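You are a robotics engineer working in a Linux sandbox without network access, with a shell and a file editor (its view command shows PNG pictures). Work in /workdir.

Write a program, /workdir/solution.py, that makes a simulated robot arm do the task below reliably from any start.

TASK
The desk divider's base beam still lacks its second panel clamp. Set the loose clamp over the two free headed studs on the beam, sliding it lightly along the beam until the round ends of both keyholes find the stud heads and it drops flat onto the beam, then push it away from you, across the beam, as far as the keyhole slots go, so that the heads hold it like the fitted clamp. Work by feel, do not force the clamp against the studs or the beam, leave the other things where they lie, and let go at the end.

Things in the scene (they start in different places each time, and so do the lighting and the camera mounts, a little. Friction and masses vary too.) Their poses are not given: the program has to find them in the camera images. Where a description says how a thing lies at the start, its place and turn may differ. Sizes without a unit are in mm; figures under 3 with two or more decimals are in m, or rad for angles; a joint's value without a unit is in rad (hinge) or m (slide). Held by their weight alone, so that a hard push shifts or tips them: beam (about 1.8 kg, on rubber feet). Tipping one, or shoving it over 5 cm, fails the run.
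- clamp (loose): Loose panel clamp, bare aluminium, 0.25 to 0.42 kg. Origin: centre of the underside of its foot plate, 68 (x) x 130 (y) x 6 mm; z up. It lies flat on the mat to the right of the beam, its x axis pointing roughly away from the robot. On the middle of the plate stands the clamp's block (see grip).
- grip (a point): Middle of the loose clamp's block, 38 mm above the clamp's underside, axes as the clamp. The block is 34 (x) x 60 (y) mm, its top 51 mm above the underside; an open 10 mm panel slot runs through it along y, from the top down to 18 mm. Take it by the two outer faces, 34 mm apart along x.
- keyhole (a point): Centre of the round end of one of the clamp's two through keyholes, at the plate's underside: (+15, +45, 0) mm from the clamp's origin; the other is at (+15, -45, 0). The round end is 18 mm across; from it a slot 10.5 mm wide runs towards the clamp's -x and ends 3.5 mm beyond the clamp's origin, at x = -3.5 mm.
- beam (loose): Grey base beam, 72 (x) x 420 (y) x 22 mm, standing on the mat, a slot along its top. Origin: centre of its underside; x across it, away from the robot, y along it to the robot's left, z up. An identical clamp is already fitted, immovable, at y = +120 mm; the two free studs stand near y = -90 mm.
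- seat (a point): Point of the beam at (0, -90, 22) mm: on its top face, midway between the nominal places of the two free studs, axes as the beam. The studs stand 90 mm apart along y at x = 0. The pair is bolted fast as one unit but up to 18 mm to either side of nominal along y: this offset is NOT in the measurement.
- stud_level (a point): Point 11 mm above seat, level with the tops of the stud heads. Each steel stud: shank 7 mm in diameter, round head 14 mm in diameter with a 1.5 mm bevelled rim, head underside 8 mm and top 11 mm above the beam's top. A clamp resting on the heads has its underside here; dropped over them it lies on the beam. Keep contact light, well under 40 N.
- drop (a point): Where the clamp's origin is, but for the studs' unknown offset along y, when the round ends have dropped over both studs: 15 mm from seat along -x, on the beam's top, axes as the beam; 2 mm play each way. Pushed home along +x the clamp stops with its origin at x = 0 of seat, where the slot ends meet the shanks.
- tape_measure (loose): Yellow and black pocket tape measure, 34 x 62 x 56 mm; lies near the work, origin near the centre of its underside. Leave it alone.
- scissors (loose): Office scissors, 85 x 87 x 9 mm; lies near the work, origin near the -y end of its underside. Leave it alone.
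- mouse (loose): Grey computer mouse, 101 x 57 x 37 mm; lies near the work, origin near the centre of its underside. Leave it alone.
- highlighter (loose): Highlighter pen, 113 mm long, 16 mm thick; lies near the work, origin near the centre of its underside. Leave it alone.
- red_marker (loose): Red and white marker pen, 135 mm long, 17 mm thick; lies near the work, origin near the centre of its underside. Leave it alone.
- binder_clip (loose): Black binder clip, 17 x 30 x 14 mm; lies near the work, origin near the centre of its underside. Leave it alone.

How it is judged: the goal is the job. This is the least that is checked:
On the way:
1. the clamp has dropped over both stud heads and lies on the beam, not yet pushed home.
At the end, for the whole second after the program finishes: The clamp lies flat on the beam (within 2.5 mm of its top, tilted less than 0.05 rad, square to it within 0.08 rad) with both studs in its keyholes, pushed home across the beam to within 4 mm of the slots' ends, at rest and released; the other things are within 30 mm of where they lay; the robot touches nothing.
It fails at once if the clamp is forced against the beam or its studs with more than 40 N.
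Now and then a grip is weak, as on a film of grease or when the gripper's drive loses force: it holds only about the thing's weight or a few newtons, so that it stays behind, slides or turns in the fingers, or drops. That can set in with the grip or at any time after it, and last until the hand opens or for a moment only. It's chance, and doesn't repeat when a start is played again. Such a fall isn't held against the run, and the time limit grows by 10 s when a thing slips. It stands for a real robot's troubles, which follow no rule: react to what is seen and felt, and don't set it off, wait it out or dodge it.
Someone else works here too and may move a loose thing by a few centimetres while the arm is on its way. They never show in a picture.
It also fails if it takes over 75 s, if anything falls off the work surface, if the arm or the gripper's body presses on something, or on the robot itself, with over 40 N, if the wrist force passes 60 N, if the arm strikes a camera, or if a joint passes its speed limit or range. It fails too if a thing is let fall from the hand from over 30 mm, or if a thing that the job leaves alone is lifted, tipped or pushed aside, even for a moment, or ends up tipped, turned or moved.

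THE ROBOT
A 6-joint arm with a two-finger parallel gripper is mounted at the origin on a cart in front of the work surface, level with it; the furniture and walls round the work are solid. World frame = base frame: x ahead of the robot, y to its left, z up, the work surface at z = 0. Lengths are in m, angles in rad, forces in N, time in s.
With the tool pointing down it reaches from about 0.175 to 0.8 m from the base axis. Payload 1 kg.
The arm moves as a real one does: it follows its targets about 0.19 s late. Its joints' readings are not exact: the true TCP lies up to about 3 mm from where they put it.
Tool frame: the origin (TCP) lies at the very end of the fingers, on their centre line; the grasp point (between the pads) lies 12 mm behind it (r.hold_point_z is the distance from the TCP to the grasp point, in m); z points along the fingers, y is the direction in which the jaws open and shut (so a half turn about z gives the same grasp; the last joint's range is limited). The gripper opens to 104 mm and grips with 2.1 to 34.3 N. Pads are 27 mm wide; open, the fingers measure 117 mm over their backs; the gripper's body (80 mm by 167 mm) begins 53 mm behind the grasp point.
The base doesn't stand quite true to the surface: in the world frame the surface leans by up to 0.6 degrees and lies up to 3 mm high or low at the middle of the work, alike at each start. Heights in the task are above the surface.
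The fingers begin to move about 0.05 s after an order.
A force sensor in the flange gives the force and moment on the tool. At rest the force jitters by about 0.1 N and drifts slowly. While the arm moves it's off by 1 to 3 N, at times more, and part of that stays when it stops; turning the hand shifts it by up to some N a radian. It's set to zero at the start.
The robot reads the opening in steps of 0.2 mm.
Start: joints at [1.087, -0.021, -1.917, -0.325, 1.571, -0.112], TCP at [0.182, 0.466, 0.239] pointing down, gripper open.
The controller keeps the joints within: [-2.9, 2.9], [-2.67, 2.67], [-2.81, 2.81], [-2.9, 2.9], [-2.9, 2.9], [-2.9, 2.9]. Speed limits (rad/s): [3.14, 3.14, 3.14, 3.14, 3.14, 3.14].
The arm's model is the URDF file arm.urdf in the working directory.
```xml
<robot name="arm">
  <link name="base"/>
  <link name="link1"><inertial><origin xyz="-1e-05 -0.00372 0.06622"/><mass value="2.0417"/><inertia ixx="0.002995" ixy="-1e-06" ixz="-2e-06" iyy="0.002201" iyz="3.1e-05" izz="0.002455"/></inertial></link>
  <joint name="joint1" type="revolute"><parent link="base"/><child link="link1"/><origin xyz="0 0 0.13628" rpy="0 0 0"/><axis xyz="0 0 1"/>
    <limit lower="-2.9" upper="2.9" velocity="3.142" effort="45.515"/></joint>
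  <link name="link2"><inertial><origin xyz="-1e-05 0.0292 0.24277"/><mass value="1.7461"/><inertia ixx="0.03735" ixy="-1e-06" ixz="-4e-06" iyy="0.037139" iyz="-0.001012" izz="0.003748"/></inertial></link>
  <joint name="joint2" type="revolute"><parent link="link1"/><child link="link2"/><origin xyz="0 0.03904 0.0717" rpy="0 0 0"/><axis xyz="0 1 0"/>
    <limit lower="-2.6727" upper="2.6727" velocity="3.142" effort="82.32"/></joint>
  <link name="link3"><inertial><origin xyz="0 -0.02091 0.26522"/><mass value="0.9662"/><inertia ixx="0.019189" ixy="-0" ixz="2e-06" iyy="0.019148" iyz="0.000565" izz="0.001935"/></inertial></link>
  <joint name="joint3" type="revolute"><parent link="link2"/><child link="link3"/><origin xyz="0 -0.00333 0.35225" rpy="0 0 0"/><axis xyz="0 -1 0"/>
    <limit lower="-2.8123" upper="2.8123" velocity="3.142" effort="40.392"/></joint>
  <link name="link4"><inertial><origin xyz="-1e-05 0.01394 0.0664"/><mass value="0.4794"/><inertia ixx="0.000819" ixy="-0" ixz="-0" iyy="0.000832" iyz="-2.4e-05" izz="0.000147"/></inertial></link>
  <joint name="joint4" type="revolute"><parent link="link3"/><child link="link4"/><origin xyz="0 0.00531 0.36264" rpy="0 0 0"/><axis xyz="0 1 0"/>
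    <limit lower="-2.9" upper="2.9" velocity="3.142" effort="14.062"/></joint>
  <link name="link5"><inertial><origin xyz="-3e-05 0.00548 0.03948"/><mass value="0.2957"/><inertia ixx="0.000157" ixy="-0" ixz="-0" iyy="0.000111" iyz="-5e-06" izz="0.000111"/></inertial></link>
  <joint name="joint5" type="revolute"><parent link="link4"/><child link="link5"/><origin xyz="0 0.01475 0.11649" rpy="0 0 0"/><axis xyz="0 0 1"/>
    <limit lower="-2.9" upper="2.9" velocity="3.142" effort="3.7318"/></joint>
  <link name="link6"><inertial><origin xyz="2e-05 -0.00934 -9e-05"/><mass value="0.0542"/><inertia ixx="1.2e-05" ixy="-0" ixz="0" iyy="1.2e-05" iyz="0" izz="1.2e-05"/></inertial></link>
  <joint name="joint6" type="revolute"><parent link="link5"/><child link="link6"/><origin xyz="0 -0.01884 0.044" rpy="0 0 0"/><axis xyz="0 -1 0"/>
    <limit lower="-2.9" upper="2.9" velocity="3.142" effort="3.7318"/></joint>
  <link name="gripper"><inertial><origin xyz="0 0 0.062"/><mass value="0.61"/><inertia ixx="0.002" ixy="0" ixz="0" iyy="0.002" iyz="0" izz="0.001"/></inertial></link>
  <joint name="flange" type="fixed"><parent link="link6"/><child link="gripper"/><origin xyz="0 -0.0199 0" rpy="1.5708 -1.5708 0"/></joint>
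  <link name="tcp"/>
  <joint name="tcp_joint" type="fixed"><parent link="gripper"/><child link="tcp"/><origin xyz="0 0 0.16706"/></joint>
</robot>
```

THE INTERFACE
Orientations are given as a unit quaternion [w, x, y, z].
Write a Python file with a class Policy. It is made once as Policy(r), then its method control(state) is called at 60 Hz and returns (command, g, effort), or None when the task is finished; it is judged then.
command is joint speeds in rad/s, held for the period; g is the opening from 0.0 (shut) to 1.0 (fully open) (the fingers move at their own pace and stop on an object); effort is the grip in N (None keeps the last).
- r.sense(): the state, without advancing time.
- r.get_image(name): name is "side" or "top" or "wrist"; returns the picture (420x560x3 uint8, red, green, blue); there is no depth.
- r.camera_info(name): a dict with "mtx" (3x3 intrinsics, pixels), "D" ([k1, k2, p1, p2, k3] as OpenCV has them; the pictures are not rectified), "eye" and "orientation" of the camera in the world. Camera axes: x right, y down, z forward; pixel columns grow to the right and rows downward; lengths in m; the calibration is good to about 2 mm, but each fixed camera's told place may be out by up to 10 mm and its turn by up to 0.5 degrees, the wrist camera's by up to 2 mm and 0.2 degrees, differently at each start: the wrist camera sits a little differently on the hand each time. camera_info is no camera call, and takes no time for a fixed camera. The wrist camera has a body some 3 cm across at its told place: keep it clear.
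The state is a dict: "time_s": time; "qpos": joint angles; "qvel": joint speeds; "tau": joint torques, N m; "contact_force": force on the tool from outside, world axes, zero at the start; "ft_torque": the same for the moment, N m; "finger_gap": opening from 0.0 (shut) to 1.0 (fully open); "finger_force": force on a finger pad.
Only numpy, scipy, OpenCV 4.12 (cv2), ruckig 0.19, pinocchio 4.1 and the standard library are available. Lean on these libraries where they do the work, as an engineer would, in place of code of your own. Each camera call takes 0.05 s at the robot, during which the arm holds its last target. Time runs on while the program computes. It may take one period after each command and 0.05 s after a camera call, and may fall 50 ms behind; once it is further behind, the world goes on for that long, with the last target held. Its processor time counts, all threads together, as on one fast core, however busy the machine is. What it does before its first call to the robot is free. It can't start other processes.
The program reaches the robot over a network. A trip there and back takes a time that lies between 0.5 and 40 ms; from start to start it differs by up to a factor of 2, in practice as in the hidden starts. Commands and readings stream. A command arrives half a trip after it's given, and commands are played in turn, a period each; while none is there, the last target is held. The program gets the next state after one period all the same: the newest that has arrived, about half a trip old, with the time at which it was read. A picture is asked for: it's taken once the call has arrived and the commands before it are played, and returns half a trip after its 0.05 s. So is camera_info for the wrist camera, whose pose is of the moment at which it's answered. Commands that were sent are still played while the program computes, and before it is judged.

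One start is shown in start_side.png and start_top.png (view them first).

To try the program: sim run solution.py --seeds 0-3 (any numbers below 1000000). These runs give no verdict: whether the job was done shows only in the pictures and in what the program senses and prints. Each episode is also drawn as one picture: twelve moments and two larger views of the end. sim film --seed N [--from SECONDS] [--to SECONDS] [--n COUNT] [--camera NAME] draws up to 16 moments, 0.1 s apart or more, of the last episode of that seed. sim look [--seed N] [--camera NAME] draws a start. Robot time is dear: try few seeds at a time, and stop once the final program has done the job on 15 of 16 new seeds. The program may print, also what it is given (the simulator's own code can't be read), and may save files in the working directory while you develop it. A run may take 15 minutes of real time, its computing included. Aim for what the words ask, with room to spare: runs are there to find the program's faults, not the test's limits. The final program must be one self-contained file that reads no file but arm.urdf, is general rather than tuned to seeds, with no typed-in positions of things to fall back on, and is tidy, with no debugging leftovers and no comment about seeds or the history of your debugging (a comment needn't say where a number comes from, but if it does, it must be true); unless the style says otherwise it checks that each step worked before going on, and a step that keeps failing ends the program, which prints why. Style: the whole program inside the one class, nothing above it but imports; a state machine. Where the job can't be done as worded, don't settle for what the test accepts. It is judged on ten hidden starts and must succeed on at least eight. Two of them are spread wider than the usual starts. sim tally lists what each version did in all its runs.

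View /workdir/start_side.png

View /workdir/start_top.png

```bash
cd /workdir; ls -la; sim --help; sim run --help; sim look --help; sim film --help; nproc; python3 -V
```

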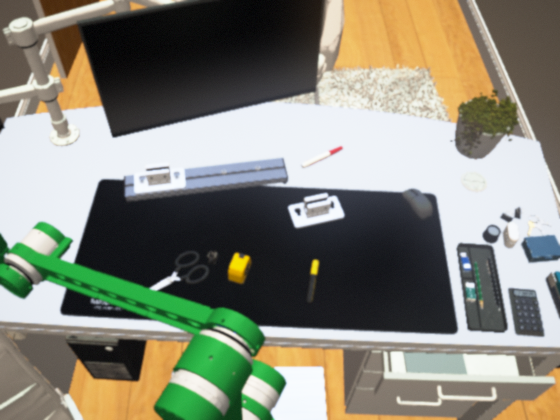

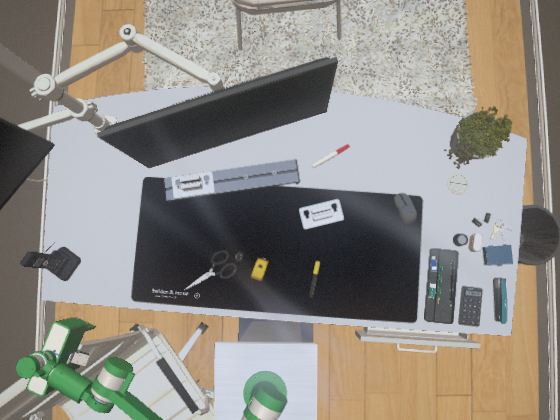

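```text
total 708
drwxr-xr-x  3 agent agent   4096 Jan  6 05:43 .
drwxr-xr-x 23 root  root    4096 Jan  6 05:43 ..
-rw-r--r--  1 agent agent   3043 Jan  1  1970 arm.urdf
drwxr-xr-x  2 agent agent   4096 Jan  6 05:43 pics
-rw-r--r--  1 agent agent 320312 Jan  1  1970 start_side.png
-rw-r--r--  1 agent agent 381497 Jan  1  1970 start_top.png
usage: sim [-h] {run,look,film,tally} ...

positional arguments:
  {run,look,film,tally}

options:
  -h, --help            show this help message and exit
usage: sim run [-h] [--seeds SEEDS] [--film] program

positional arguments:
  program

options:
  -h, --help     show this help message and exit
  --seeds SEEDS
  --film
usage: sim look [-h] [--seed SEED] [--camera CAMERA]

options:
  -h, --help       show this help message and exit
  --seed SEED
  --camera CAMERA
usage: sim film [-h] [--seed SEED] [--from START] [--to STOP] [--n N]
                [--camera CAMERA]

options:
  -h, --help       show this help message and exit
  --seed SEED
  --from START
  --to STOP
  --n N
  --camera CAMERA
4
Python 3.13.15
```

```bash
cd /workdir; for s in 1 2 3 4 5 6; do sim look --seed $s --camera top; done; sim look --seed 1 --camera wrist; sim look --seed 1 --camera side; ls pics; cat arm.urdf | head -5; python3 -c "import cv2, pinocchio, ruckig, scipy; print('ok')"; python3 -c "import matplotlib"
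```

```text
picture: /workdir/pics/look_1.png
picture: /workdir/pics/look_2.png
picture: /workdir/pics/look_3.png
picture: /workdir/pics/look_4.png
picture: /workdir/pics/look_5.png
picture: /workdir/pics/look_6.png
picture: /workdir/pics/look_7.png
picture: /workdir/pics/look_8.png
look_1.png
look_2.png
look_3.png
look_4.png
look_5.png
look_6.png
look_7.png
look_8.png
<robot name="arm">
  <link name="base"/>
  <link name="link1"><inertial><origin xyz="-1e-05 -0.00372 0.06622"/><mass value="2.0417"/><inertia ixx="0.002995" ixy="-1e-06" ixz="-2e-06" iyy="0.002201" iyz="3.1e-05" izz="0.002455"/></inertial></link>
  <joint name="joint1" type="revolute"><parent link="base"/><child link="link1"/><origin xyz="0 0 0.13628" rpy="0 0 0"/><axis xyz="0 0 1"/>
    <limit lower="-2.9" upper="2.9" velocity="3.142" effort="45.515"/></joint>
ok
Traceback (most recent call last):
  File "<string>", line 1, in <module>
    import matplotlib
ModuleNotFoundError: No module named 'matplotlib'
```

```bash
cd /workdir; python3 -c "
import cv2,numpy as np
im=[cv2.imread(f'pics/look_{i}.png') for i in range(1,9)]
print([i.shape for i in im])
cv2.imwrite('m.png',np.vstack([np.hstack(im[0:3]),np.hstack(im[3:6])]))
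cv2.imwrite('m2.png',np.hstack(im[6:8]))"
```

View /workdir/m.png

View /workdir/m2.png

```text
[(420, 560, 3), (420, 560, 3), (420, 560, 3), (420, 560, 3), (420, 560, 3), (420, 560, 3), (420, 560, 3), (420, 560, 3)]
```

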